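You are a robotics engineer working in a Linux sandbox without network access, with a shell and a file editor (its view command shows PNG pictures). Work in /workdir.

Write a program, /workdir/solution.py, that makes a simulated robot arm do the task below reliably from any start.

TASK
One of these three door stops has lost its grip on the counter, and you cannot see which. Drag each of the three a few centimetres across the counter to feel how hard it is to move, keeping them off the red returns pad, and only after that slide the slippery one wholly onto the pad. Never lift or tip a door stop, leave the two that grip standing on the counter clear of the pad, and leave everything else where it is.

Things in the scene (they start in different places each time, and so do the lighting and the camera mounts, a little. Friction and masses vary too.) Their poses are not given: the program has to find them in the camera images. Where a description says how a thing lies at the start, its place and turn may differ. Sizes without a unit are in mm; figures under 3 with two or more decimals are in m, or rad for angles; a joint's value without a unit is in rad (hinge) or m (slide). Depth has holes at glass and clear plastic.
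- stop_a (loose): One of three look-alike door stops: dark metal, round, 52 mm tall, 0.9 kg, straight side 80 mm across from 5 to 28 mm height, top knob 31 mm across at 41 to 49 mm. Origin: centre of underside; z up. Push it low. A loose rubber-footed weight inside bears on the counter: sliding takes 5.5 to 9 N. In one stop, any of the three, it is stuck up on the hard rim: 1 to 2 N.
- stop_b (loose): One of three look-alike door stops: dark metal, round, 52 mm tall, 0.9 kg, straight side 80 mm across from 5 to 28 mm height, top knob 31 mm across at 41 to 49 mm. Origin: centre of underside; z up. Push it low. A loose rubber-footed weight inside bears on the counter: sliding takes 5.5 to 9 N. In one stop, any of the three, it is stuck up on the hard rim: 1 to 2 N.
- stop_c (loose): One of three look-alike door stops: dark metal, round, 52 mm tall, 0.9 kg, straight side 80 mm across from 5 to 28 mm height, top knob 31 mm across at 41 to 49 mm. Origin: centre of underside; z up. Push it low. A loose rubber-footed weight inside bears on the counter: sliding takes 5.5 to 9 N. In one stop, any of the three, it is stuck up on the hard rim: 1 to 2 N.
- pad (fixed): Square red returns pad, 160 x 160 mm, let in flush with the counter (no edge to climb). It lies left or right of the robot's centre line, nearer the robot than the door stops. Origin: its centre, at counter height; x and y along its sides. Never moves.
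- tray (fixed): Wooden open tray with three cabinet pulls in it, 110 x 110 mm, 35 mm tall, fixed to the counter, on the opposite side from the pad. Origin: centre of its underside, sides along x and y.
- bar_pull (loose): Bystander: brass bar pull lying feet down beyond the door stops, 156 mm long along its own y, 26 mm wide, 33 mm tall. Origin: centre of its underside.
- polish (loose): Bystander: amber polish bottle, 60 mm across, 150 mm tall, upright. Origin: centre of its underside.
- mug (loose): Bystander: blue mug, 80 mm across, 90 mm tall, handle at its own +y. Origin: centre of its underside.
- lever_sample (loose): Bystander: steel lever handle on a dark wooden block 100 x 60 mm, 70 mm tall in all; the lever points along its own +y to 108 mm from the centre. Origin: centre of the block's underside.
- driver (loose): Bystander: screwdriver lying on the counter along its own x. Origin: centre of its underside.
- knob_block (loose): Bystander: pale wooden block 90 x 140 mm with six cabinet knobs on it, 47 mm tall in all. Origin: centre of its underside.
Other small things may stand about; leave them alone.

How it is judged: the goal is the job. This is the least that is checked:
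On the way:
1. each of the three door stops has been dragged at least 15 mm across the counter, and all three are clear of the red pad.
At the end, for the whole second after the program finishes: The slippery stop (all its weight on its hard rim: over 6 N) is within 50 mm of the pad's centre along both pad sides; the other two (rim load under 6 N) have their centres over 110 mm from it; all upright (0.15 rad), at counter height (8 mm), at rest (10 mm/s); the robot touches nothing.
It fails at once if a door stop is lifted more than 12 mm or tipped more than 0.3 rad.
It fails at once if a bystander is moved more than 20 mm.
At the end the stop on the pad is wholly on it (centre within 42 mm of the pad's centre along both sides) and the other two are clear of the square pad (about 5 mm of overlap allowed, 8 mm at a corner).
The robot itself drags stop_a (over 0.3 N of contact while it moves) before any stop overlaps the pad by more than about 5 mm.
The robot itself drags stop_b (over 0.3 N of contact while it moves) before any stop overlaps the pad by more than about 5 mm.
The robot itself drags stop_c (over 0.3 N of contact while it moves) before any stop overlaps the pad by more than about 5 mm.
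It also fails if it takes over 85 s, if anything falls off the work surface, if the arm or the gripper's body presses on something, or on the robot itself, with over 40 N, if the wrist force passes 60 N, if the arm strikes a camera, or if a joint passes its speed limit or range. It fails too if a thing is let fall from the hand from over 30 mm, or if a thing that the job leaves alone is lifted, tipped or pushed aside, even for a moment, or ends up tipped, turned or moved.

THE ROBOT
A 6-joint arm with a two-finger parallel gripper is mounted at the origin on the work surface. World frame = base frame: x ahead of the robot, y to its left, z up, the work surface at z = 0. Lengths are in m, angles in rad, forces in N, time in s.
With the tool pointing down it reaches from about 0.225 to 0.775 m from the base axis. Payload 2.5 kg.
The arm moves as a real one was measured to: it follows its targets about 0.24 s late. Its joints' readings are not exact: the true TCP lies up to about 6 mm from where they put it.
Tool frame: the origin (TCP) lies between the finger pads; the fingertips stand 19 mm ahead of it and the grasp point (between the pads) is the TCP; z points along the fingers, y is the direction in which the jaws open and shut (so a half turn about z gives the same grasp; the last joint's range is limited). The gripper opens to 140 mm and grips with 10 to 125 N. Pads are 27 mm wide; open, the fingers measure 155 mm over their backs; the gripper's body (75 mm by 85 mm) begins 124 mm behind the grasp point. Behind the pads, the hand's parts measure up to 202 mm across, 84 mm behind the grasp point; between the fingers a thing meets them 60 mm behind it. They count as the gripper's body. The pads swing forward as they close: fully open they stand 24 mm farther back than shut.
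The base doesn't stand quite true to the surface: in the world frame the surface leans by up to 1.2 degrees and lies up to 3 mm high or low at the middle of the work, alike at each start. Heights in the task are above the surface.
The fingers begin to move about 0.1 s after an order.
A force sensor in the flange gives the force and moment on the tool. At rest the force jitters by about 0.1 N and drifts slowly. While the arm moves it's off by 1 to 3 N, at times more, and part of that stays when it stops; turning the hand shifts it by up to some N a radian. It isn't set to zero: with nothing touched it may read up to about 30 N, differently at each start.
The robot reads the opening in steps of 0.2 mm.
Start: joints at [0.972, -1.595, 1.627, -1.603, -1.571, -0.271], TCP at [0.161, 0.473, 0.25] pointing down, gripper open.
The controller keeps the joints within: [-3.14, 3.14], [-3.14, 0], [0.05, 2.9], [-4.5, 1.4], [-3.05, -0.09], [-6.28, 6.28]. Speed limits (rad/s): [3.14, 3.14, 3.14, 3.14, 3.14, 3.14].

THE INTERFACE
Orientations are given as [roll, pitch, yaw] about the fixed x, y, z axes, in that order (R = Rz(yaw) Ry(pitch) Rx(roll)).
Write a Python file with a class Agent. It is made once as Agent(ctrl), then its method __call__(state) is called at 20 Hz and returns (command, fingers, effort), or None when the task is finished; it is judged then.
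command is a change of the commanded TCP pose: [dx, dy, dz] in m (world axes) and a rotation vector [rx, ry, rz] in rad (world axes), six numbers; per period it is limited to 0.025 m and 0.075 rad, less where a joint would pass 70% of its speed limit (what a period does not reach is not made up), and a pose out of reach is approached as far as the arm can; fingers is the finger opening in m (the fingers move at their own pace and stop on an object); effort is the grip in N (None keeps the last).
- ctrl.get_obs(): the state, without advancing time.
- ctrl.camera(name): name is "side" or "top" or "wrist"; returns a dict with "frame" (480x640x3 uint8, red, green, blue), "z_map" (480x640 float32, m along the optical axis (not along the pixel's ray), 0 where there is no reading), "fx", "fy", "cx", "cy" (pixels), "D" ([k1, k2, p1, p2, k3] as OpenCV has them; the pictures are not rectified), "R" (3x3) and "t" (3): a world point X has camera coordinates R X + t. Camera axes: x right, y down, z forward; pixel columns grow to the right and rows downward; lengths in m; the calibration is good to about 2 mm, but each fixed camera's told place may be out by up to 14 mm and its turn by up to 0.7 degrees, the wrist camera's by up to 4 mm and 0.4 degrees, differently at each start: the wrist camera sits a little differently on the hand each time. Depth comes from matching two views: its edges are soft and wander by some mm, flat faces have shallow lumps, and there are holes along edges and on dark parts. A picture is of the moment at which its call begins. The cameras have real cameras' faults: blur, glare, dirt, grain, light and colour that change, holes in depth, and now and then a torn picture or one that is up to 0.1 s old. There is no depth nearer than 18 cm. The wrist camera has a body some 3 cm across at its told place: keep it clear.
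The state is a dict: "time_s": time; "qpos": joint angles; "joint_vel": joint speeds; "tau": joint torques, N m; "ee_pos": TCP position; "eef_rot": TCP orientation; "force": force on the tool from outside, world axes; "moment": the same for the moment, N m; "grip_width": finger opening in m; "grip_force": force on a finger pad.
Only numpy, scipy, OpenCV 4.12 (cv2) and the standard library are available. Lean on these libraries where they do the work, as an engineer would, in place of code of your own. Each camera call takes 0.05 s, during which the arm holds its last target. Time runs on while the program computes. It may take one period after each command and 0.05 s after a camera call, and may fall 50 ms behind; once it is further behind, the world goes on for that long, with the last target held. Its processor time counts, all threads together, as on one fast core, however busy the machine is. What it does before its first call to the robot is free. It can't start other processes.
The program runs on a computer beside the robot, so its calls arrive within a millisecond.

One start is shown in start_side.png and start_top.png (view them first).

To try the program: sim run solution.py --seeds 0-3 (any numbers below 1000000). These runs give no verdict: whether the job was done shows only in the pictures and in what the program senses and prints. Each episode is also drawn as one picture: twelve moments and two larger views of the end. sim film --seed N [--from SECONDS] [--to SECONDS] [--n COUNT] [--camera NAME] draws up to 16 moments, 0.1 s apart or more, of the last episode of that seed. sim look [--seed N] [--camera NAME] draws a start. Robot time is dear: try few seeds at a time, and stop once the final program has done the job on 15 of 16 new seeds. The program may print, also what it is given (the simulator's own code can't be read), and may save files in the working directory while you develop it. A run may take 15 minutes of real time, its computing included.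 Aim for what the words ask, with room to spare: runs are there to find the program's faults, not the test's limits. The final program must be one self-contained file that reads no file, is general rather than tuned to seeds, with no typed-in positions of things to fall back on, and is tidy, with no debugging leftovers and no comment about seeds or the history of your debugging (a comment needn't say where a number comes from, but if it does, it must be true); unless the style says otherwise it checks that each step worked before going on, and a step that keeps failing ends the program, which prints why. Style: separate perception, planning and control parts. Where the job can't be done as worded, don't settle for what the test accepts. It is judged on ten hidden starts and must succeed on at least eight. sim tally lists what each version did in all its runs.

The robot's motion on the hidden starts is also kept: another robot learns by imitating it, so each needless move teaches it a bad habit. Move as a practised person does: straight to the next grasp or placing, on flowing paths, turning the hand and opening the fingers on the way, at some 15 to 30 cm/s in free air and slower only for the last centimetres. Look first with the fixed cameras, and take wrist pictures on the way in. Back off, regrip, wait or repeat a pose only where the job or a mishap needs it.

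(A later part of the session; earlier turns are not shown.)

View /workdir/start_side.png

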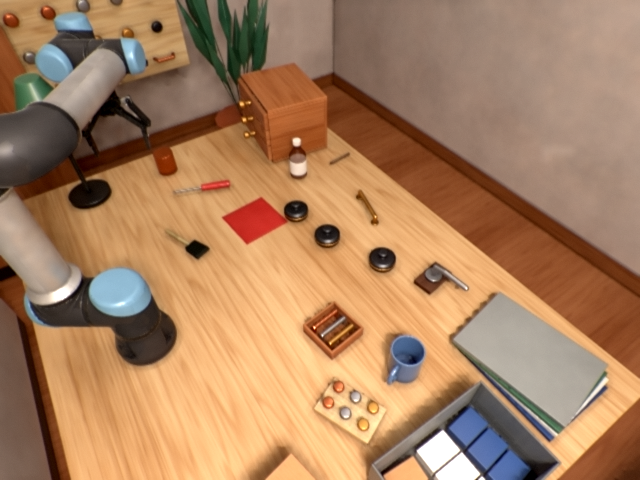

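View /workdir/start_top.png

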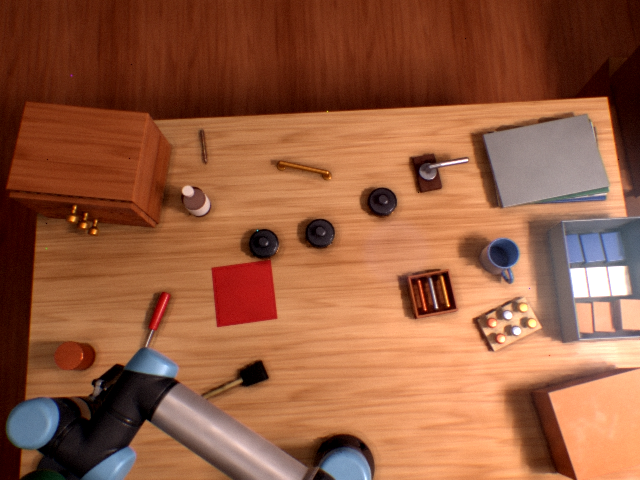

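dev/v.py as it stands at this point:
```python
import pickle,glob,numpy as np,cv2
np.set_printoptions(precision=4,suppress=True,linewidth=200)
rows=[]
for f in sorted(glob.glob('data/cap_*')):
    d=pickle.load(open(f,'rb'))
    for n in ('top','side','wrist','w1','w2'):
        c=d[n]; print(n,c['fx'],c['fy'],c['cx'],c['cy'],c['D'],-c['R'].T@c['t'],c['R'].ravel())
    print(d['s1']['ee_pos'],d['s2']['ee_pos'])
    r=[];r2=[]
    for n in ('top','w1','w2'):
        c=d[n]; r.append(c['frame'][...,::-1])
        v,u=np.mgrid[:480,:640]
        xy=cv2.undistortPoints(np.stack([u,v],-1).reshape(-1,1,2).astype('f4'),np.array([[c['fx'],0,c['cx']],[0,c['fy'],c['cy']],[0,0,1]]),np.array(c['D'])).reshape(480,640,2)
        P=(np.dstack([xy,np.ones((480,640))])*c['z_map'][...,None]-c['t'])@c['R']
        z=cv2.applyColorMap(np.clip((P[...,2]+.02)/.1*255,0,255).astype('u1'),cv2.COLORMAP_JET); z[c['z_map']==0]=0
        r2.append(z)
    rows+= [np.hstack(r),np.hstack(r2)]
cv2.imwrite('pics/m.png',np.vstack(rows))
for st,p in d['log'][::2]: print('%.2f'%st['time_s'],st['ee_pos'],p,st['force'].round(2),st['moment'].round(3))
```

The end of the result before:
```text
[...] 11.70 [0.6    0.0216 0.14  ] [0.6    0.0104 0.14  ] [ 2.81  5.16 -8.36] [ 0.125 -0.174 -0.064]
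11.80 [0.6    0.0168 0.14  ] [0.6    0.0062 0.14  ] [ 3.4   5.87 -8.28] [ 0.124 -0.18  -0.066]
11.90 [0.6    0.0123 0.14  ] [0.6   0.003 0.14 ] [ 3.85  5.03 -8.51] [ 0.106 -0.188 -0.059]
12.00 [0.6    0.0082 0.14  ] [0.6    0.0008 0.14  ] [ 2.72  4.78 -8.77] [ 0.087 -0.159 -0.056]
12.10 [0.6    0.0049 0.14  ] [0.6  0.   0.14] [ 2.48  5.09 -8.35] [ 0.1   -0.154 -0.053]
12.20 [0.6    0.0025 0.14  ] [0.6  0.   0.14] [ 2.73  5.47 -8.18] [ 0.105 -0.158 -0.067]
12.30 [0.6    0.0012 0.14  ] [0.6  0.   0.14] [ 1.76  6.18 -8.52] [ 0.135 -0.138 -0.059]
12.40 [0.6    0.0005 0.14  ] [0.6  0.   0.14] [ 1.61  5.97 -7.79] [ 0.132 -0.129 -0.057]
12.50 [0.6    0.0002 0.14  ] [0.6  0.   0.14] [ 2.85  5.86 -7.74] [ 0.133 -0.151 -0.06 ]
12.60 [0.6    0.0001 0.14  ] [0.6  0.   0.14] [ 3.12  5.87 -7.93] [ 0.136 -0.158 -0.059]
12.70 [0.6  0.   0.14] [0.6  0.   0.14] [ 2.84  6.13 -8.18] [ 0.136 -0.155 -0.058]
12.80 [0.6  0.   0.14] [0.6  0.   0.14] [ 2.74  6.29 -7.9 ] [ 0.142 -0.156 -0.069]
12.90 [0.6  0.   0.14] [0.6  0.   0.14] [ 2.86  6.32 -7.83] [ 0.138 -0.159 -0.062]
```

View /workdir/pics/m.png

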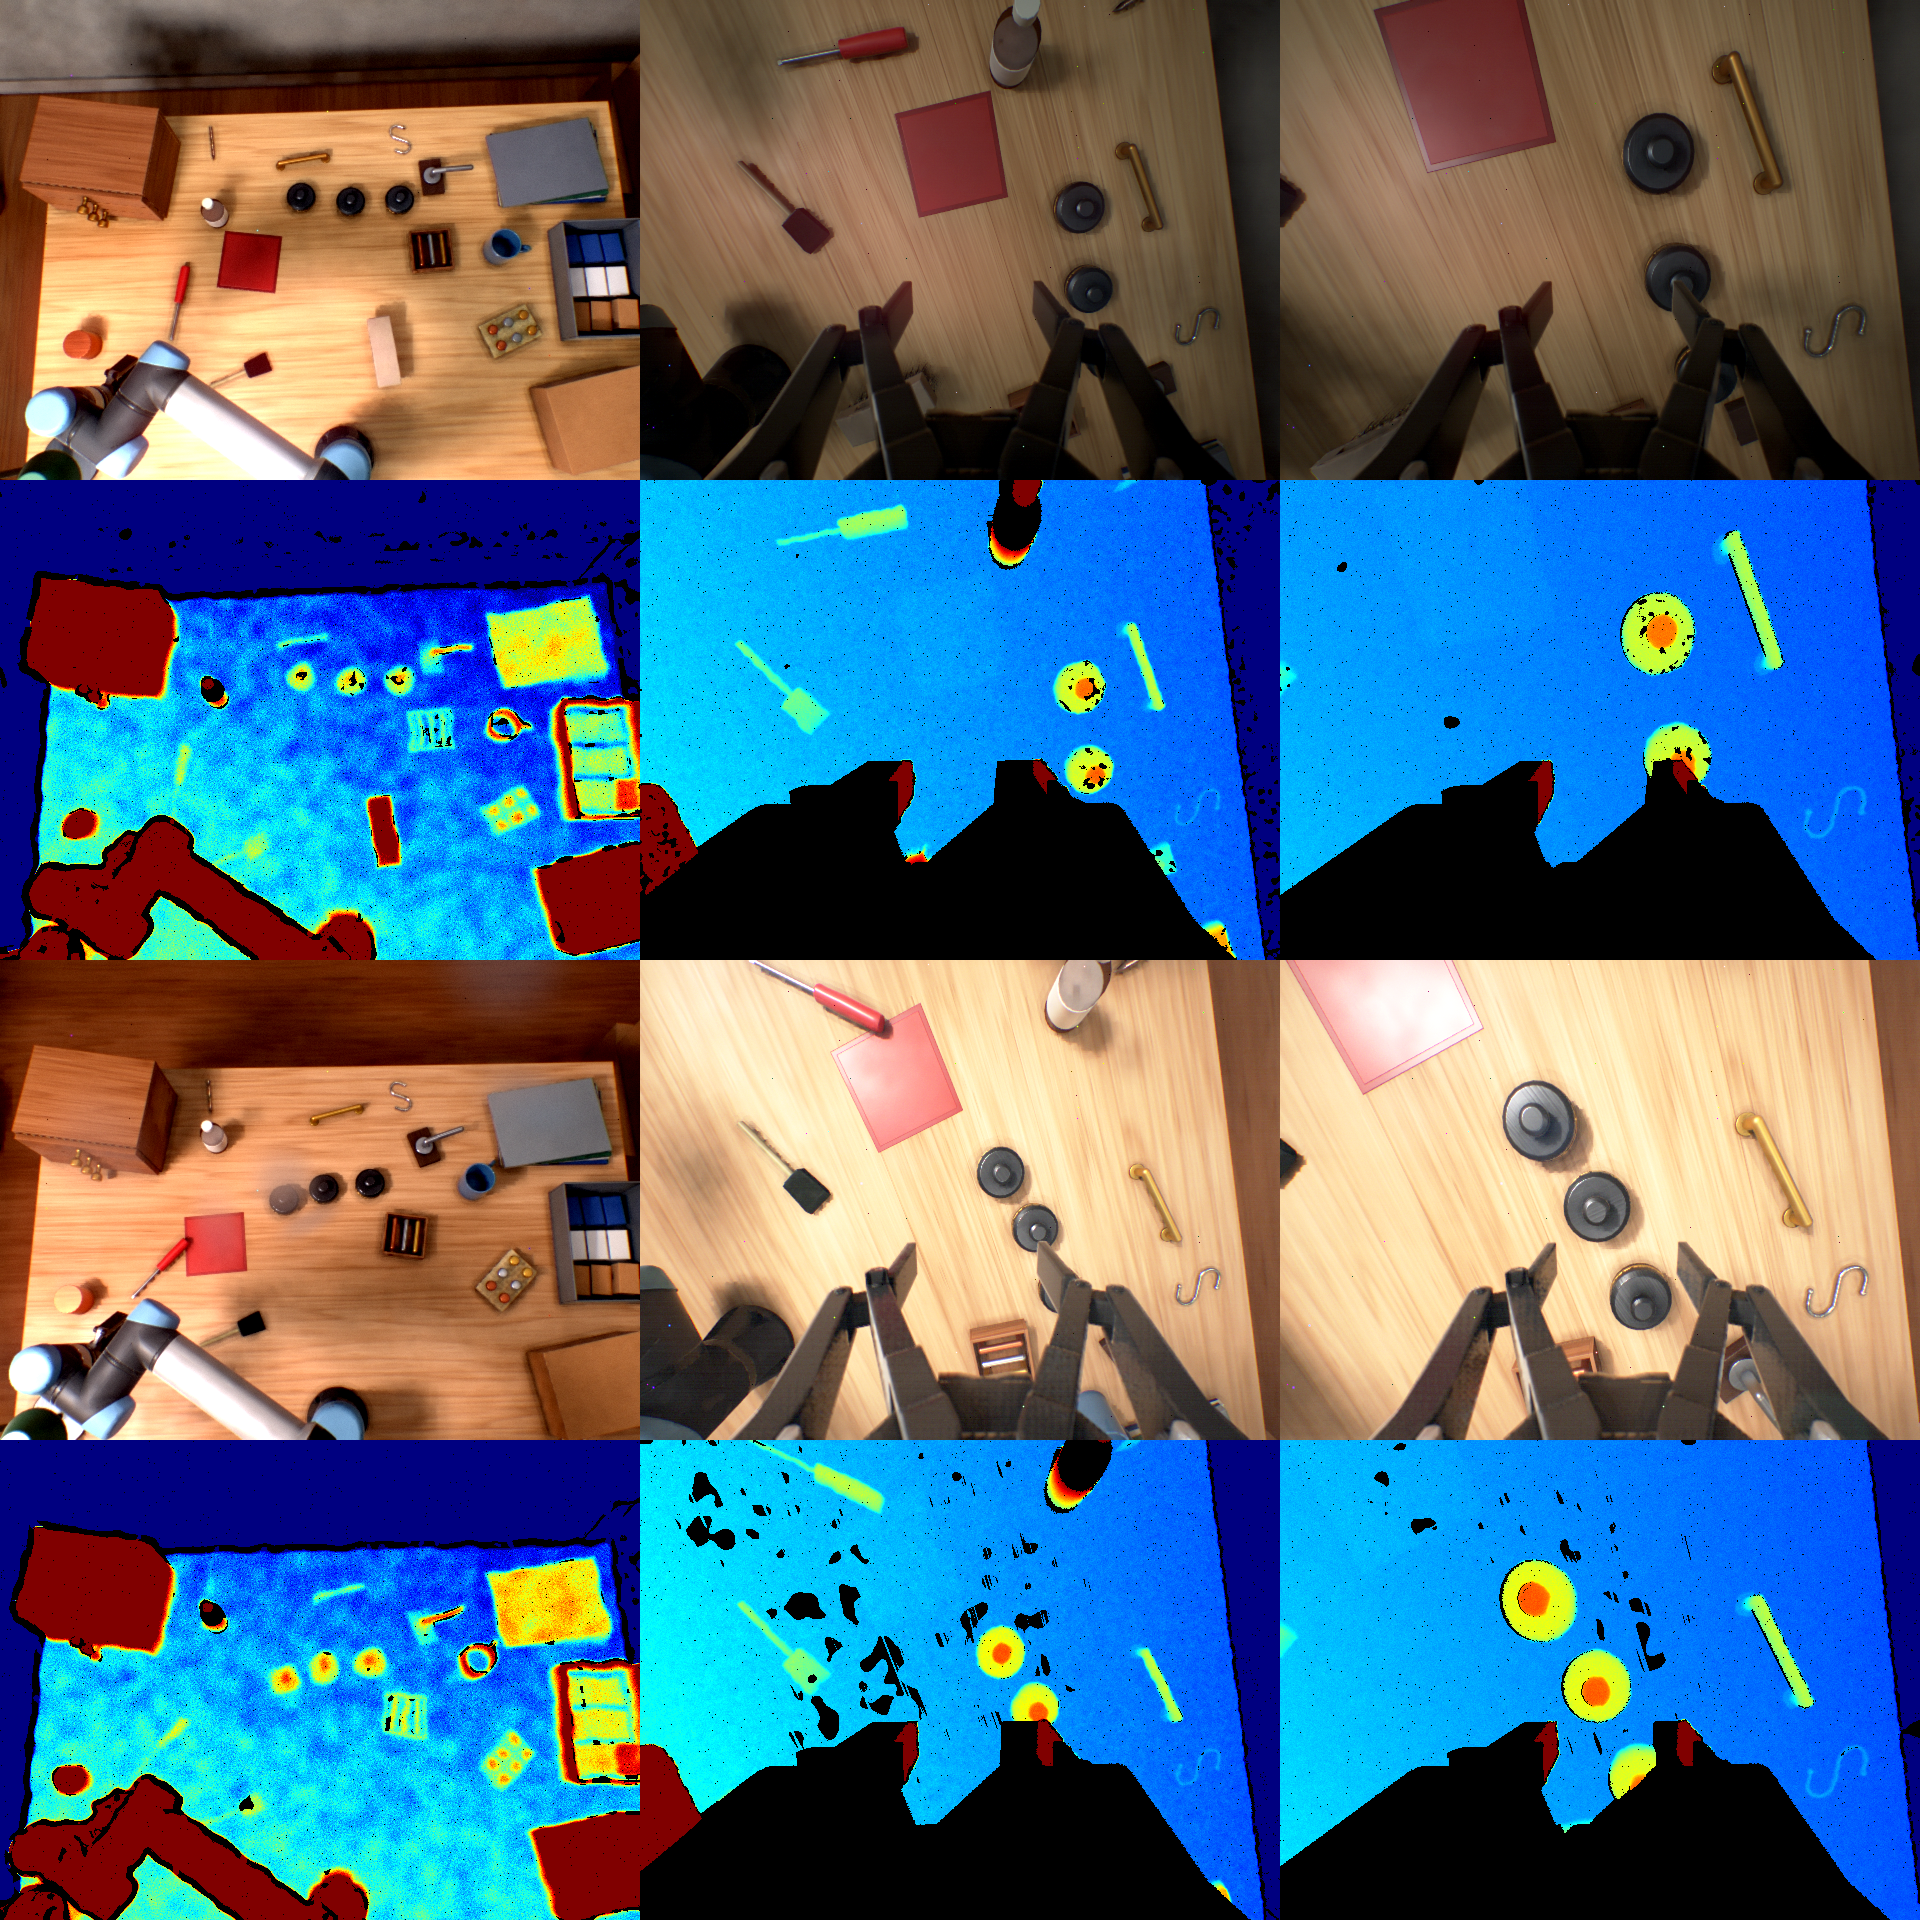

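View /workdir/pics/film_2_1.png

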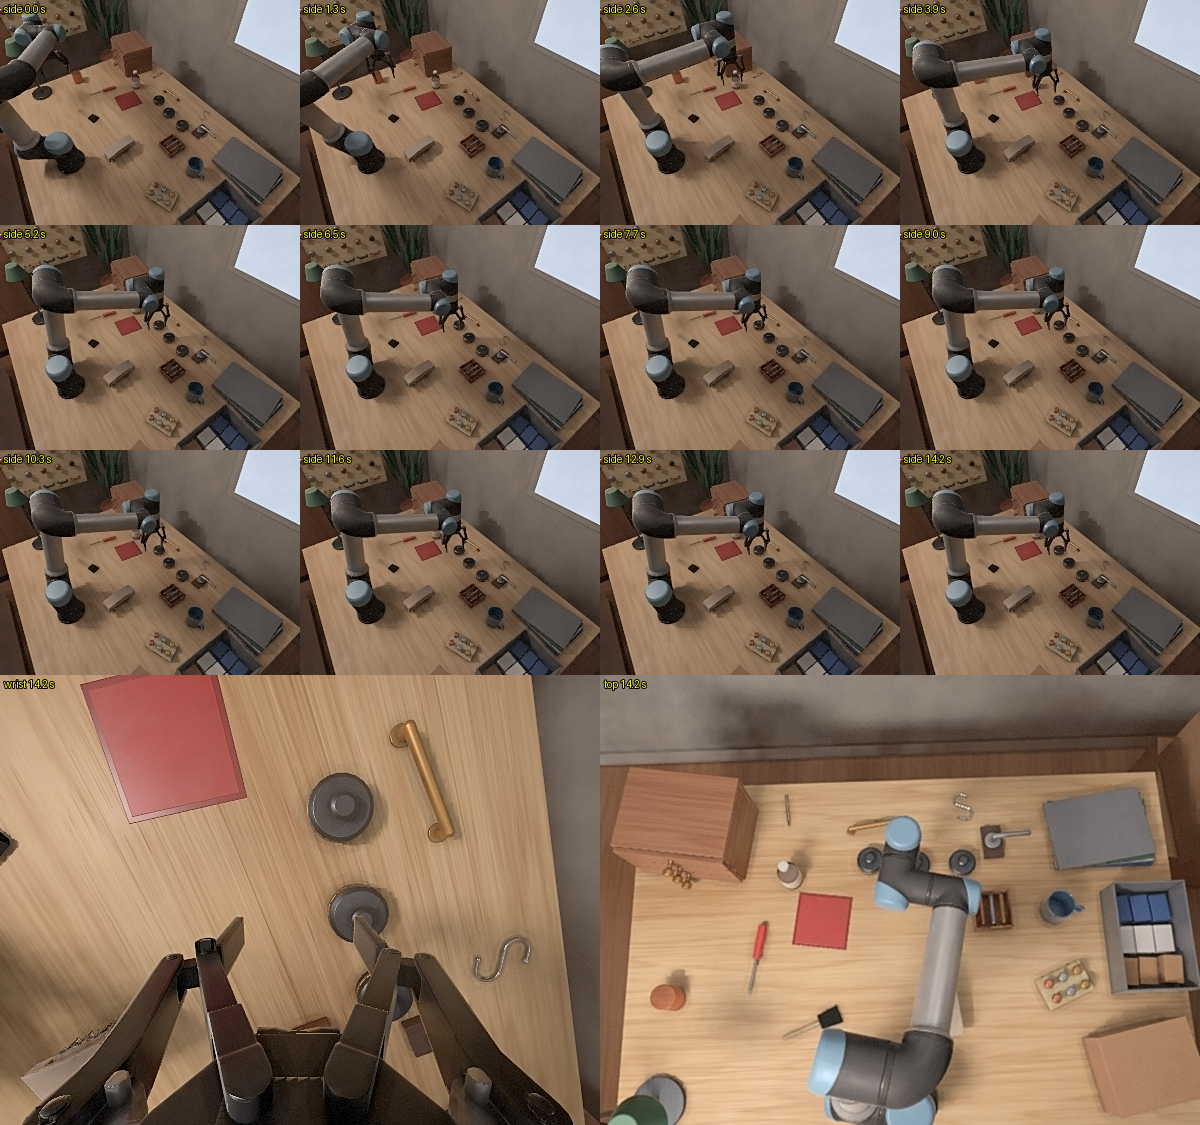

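```bash
cd /workdir; cat > dev/cap2.py <<'E'
import numpy as np, pickle, time
class Agent:
    def __init__(s,ctrl): s.c=ctrl
    def __call__(s,st):
        d={n+str(i):s.c.camera(n) for i in (0,1) for n in('top','side')}
        k=int(time.time()*1000); print(k)
        pickle.dump(d,open('/workdir/data/fix_%d.pkl'%k,'wb'))
E
sim run dev/cap2.py --seeds 10-33 > data/fix.log; head -8 data/fix.log; python3 - <<'E'
import re,os,pickle,cv2,numpy as np
t=open('data/fix.log').read()
for s,k in re.findall(r'seed (\d+): ran.*?printed:\s+(\d+)',t,re.S): os.rename(f'data/fix_{k}.pkl',f'data/fix{s}.pkl')
im=[pickle.load(open(f'data/fix{s}.pkl','rb'))['top0']['frame'][90:390,100:560,::-1] for s in range(10,34)]
cv2.imwrite('pics/m.png',np.vstack([np.hstack(im[i:i+4]) for i in range(0,24,4)]))
E
```

View /workdir/pics/m.png

```text
seed 10: ran (1.5 s)
  peaks (forces smoothed over 0.04 s; joint_speed as a share of its limit): {'wrist_N': 0.03, 'joint_speed': 0.0}
  printed:
    1799218990834
seed 11: ran (1.5 s)
  peaks (forces smoothed over 0.04 s; joint_speed as a share of its limit): {'wrist_N': 0.03, 'joint_speed': 0.0}
  printed:
    1799218991446
```

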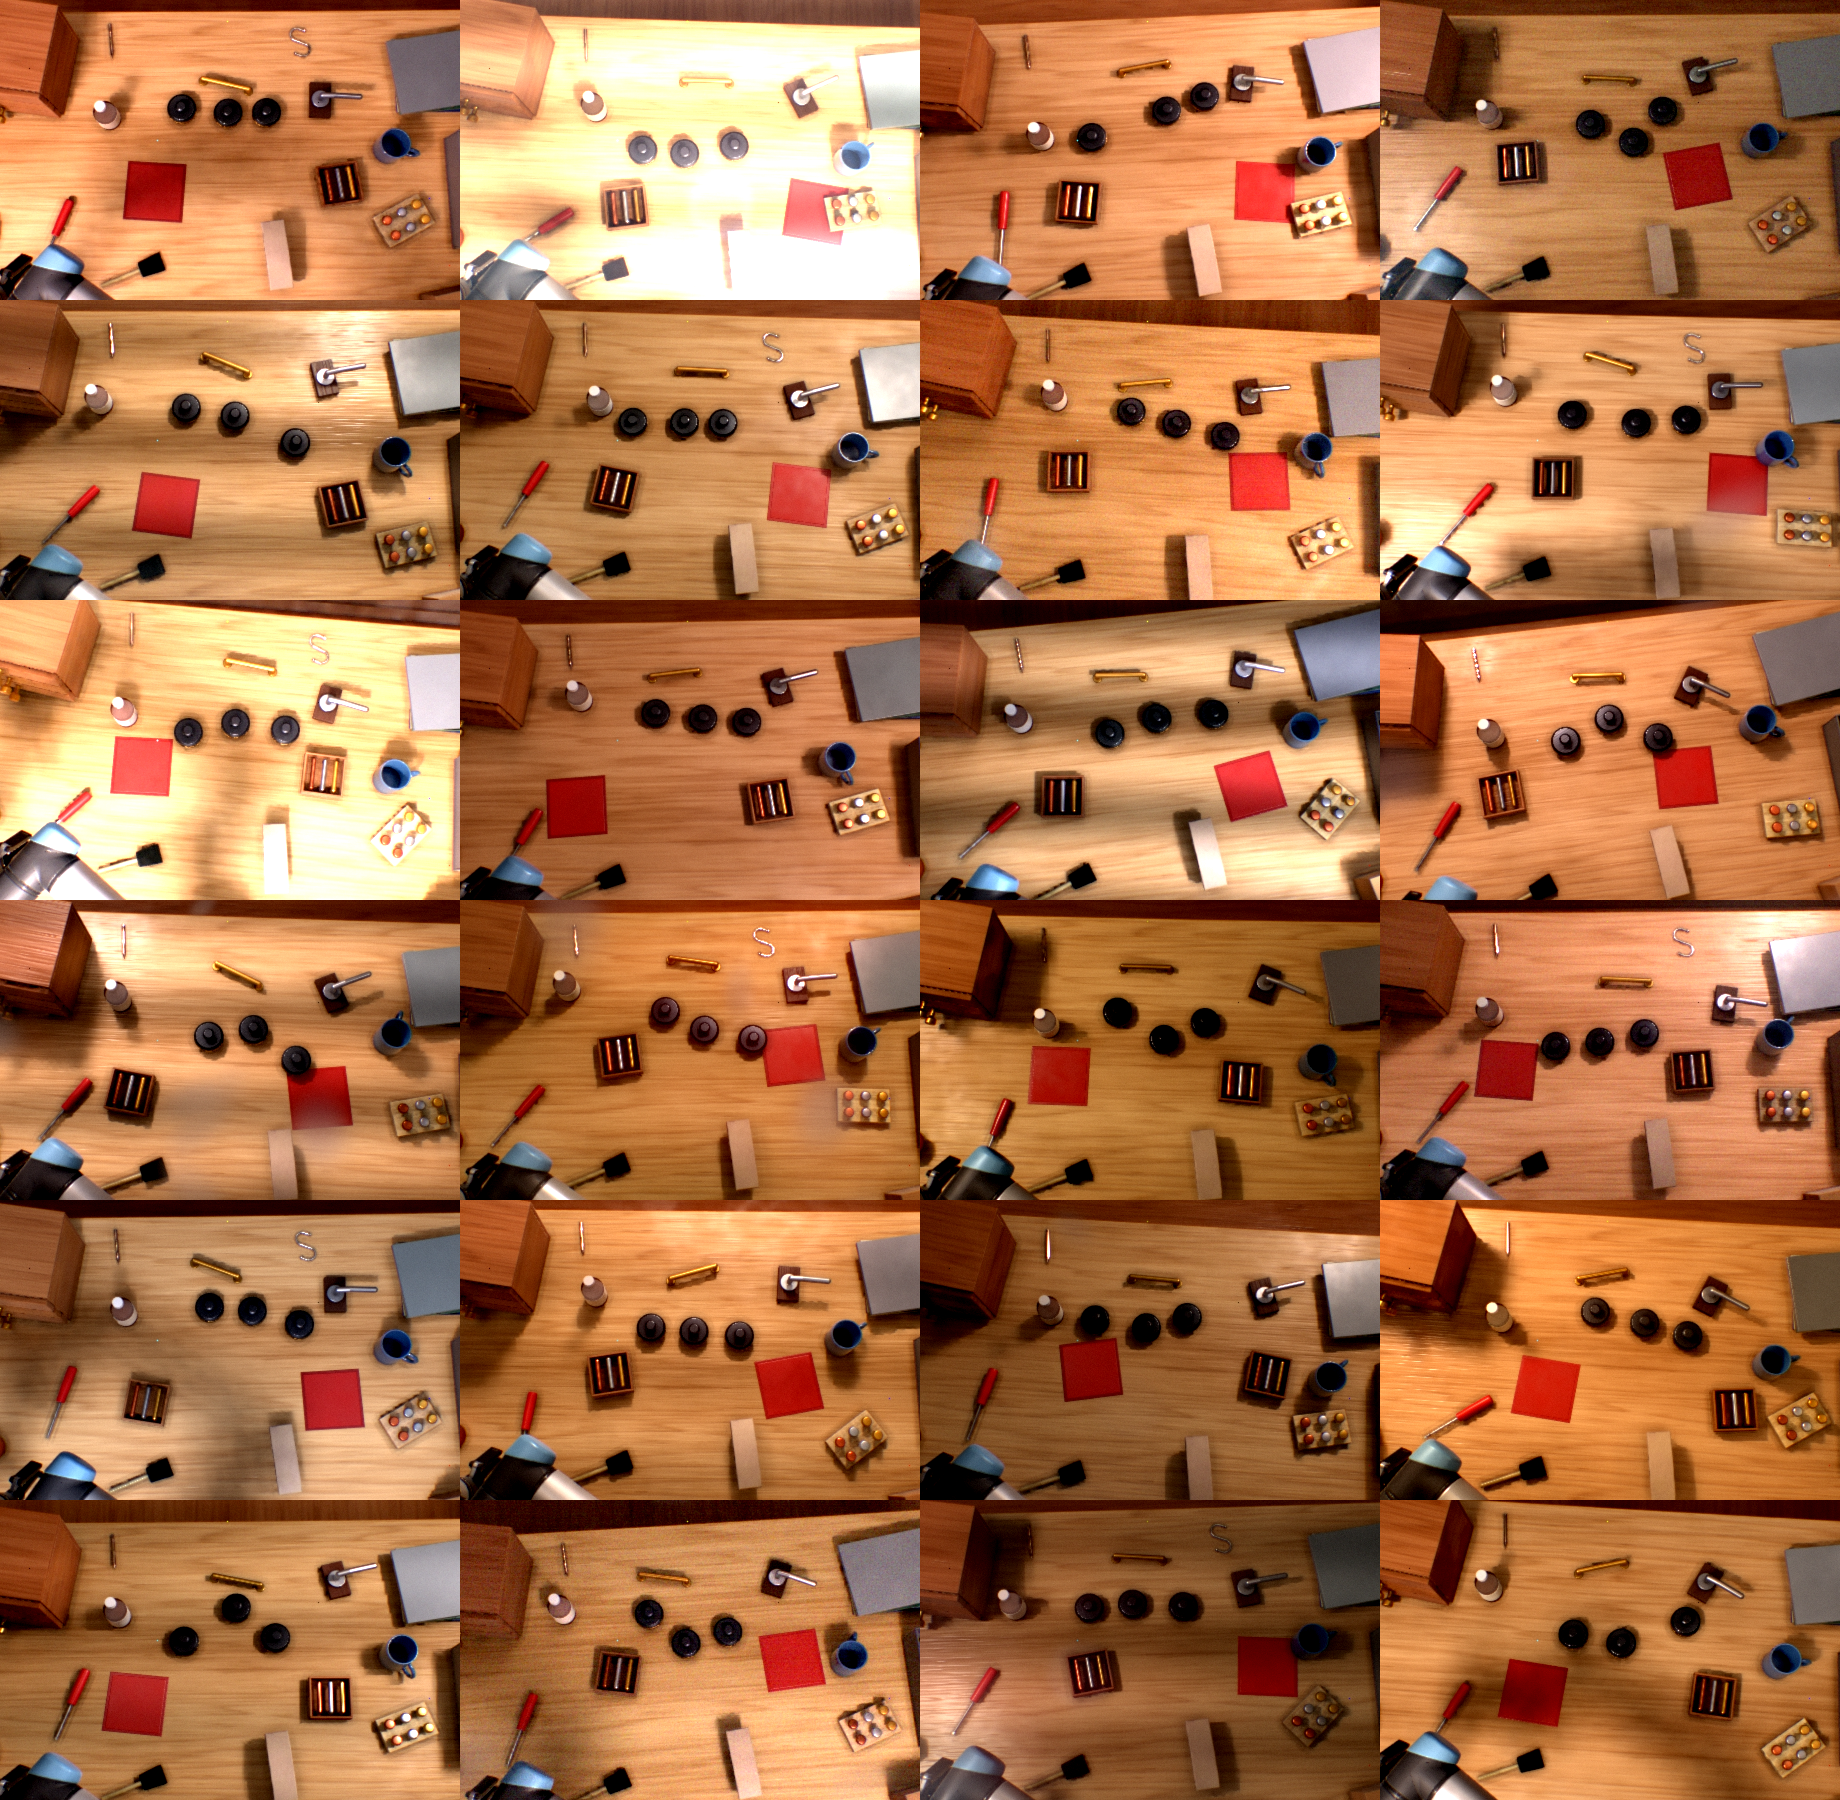

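```bash
cd /workdir; cat > dev/h.py <<'E'
import pickle,numpy as np,cv2,sys
def cloud(c):
    v,u=np.mgrid[:480,:640]
    xy=cv2.undistortPoints(np.stack([u,v],-1).reshape(-1,1,2).astype('f4'),np.array([[c['fx'],0,c['cx']],[0,c['fy'],c['cy']],[0,0,1]]),np.array(c['D'])).reshape(480,640,2)
    P=(np.dstack([xy,np.ones((480,640))])*c['z_map'][...,None]-c['t'])@c['R']
    P[c['z_map']==0]=np.nan
    return P
def plane(P):
    Q=P.reshape(-1,3); Q=Q[(Q[:,0]>.25)&(Q[:,0]<.85)&(abs(Q[:,1])<.5)&(abs(Q[:,2])<.05)]
    A=np.c_[Q[:,:2],np.ones(len(Q))]; m=np.ones(len(Q),bool)
    for th in (.02,.01,.007,.007):
        p=np.linalg.lstsq(A[m],Q[m,2],rcond=None)[0]; r=Q[:,2]-A@p; m=abs(r)<th
    return p,r[m].std()
if __name__=='__main__':
  rows=[]
  for s in sys.argv[1:]:
    d=pickle.load(open(f'data/fix{s}.pkl','rb')); r=[]
    for n,sl in (('top0',np.s_[110:350,150:530]),('top1',np.s_[110:350,150:530]),('side0',np.s_[150:390,150:530])):
        P=cloud(d[n]); p,sd=plane(P); print(s,n,p.round(4),sd.round(4)); h=P[...,2]-P[...,:2]@p[:2]-p[2]
        z=cv2.applyColorMap(np.clip(np.nan_to_num(h+.01)/.07*255,0,255).astype('u1'),cv2.COLORMAP_JET); z[np.isnan(h)]=0
        if n=='top0': r.append(d[n]['frame'][...,::-1][sl])
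        r.append(z[sl])
    rows.append(np.hstack(r))
  cv2.imwrite('pics/m.png',cv2.resize(np.vstack(rows),None,fx=1.3,fy=1.3))
E
python3 dev/h.py 10 11 13 24 32
```

View /workdir/pics/m.png

```text
10 top0 [-0.0231  0.0148  0.0031] 0.0035
10 top1 [-0.0242  0.0145  0.0036] 0.0035
10 side0 [-0.022   0.0148  0.021 ] 0.0029
11 top0 [-0.0267  0.0047  0.0103] 0.0035
11 top1 [-0.0249  0.004   0.0095] 0.0035
11 side0 [-0.0174  0.0084  0.0195] 0.003
13 top0 [-0.0085  0.0085  0.0165] 0.0035
13 top1 [-0.0083  0.0087  0.0162] 0.0035
13 side0 [-0.0284  0.0071  0.0186] 0.003
24 top0 [-0.0232  0.0097  0.0044] 0.0035
24 top1 [-0.0243  0.0095  0.0047] 0.0035
24 side0 [-0.0133  0.0014  0.0015] 0.0029
32 top0 [-0.0189  0.0142  0.0173] 0.0035
32 top1 [-0.0206  0.0138  0.0182] 0.0035
32 side0 [-0.0202  0.0125  0.0209] 0.0029
```

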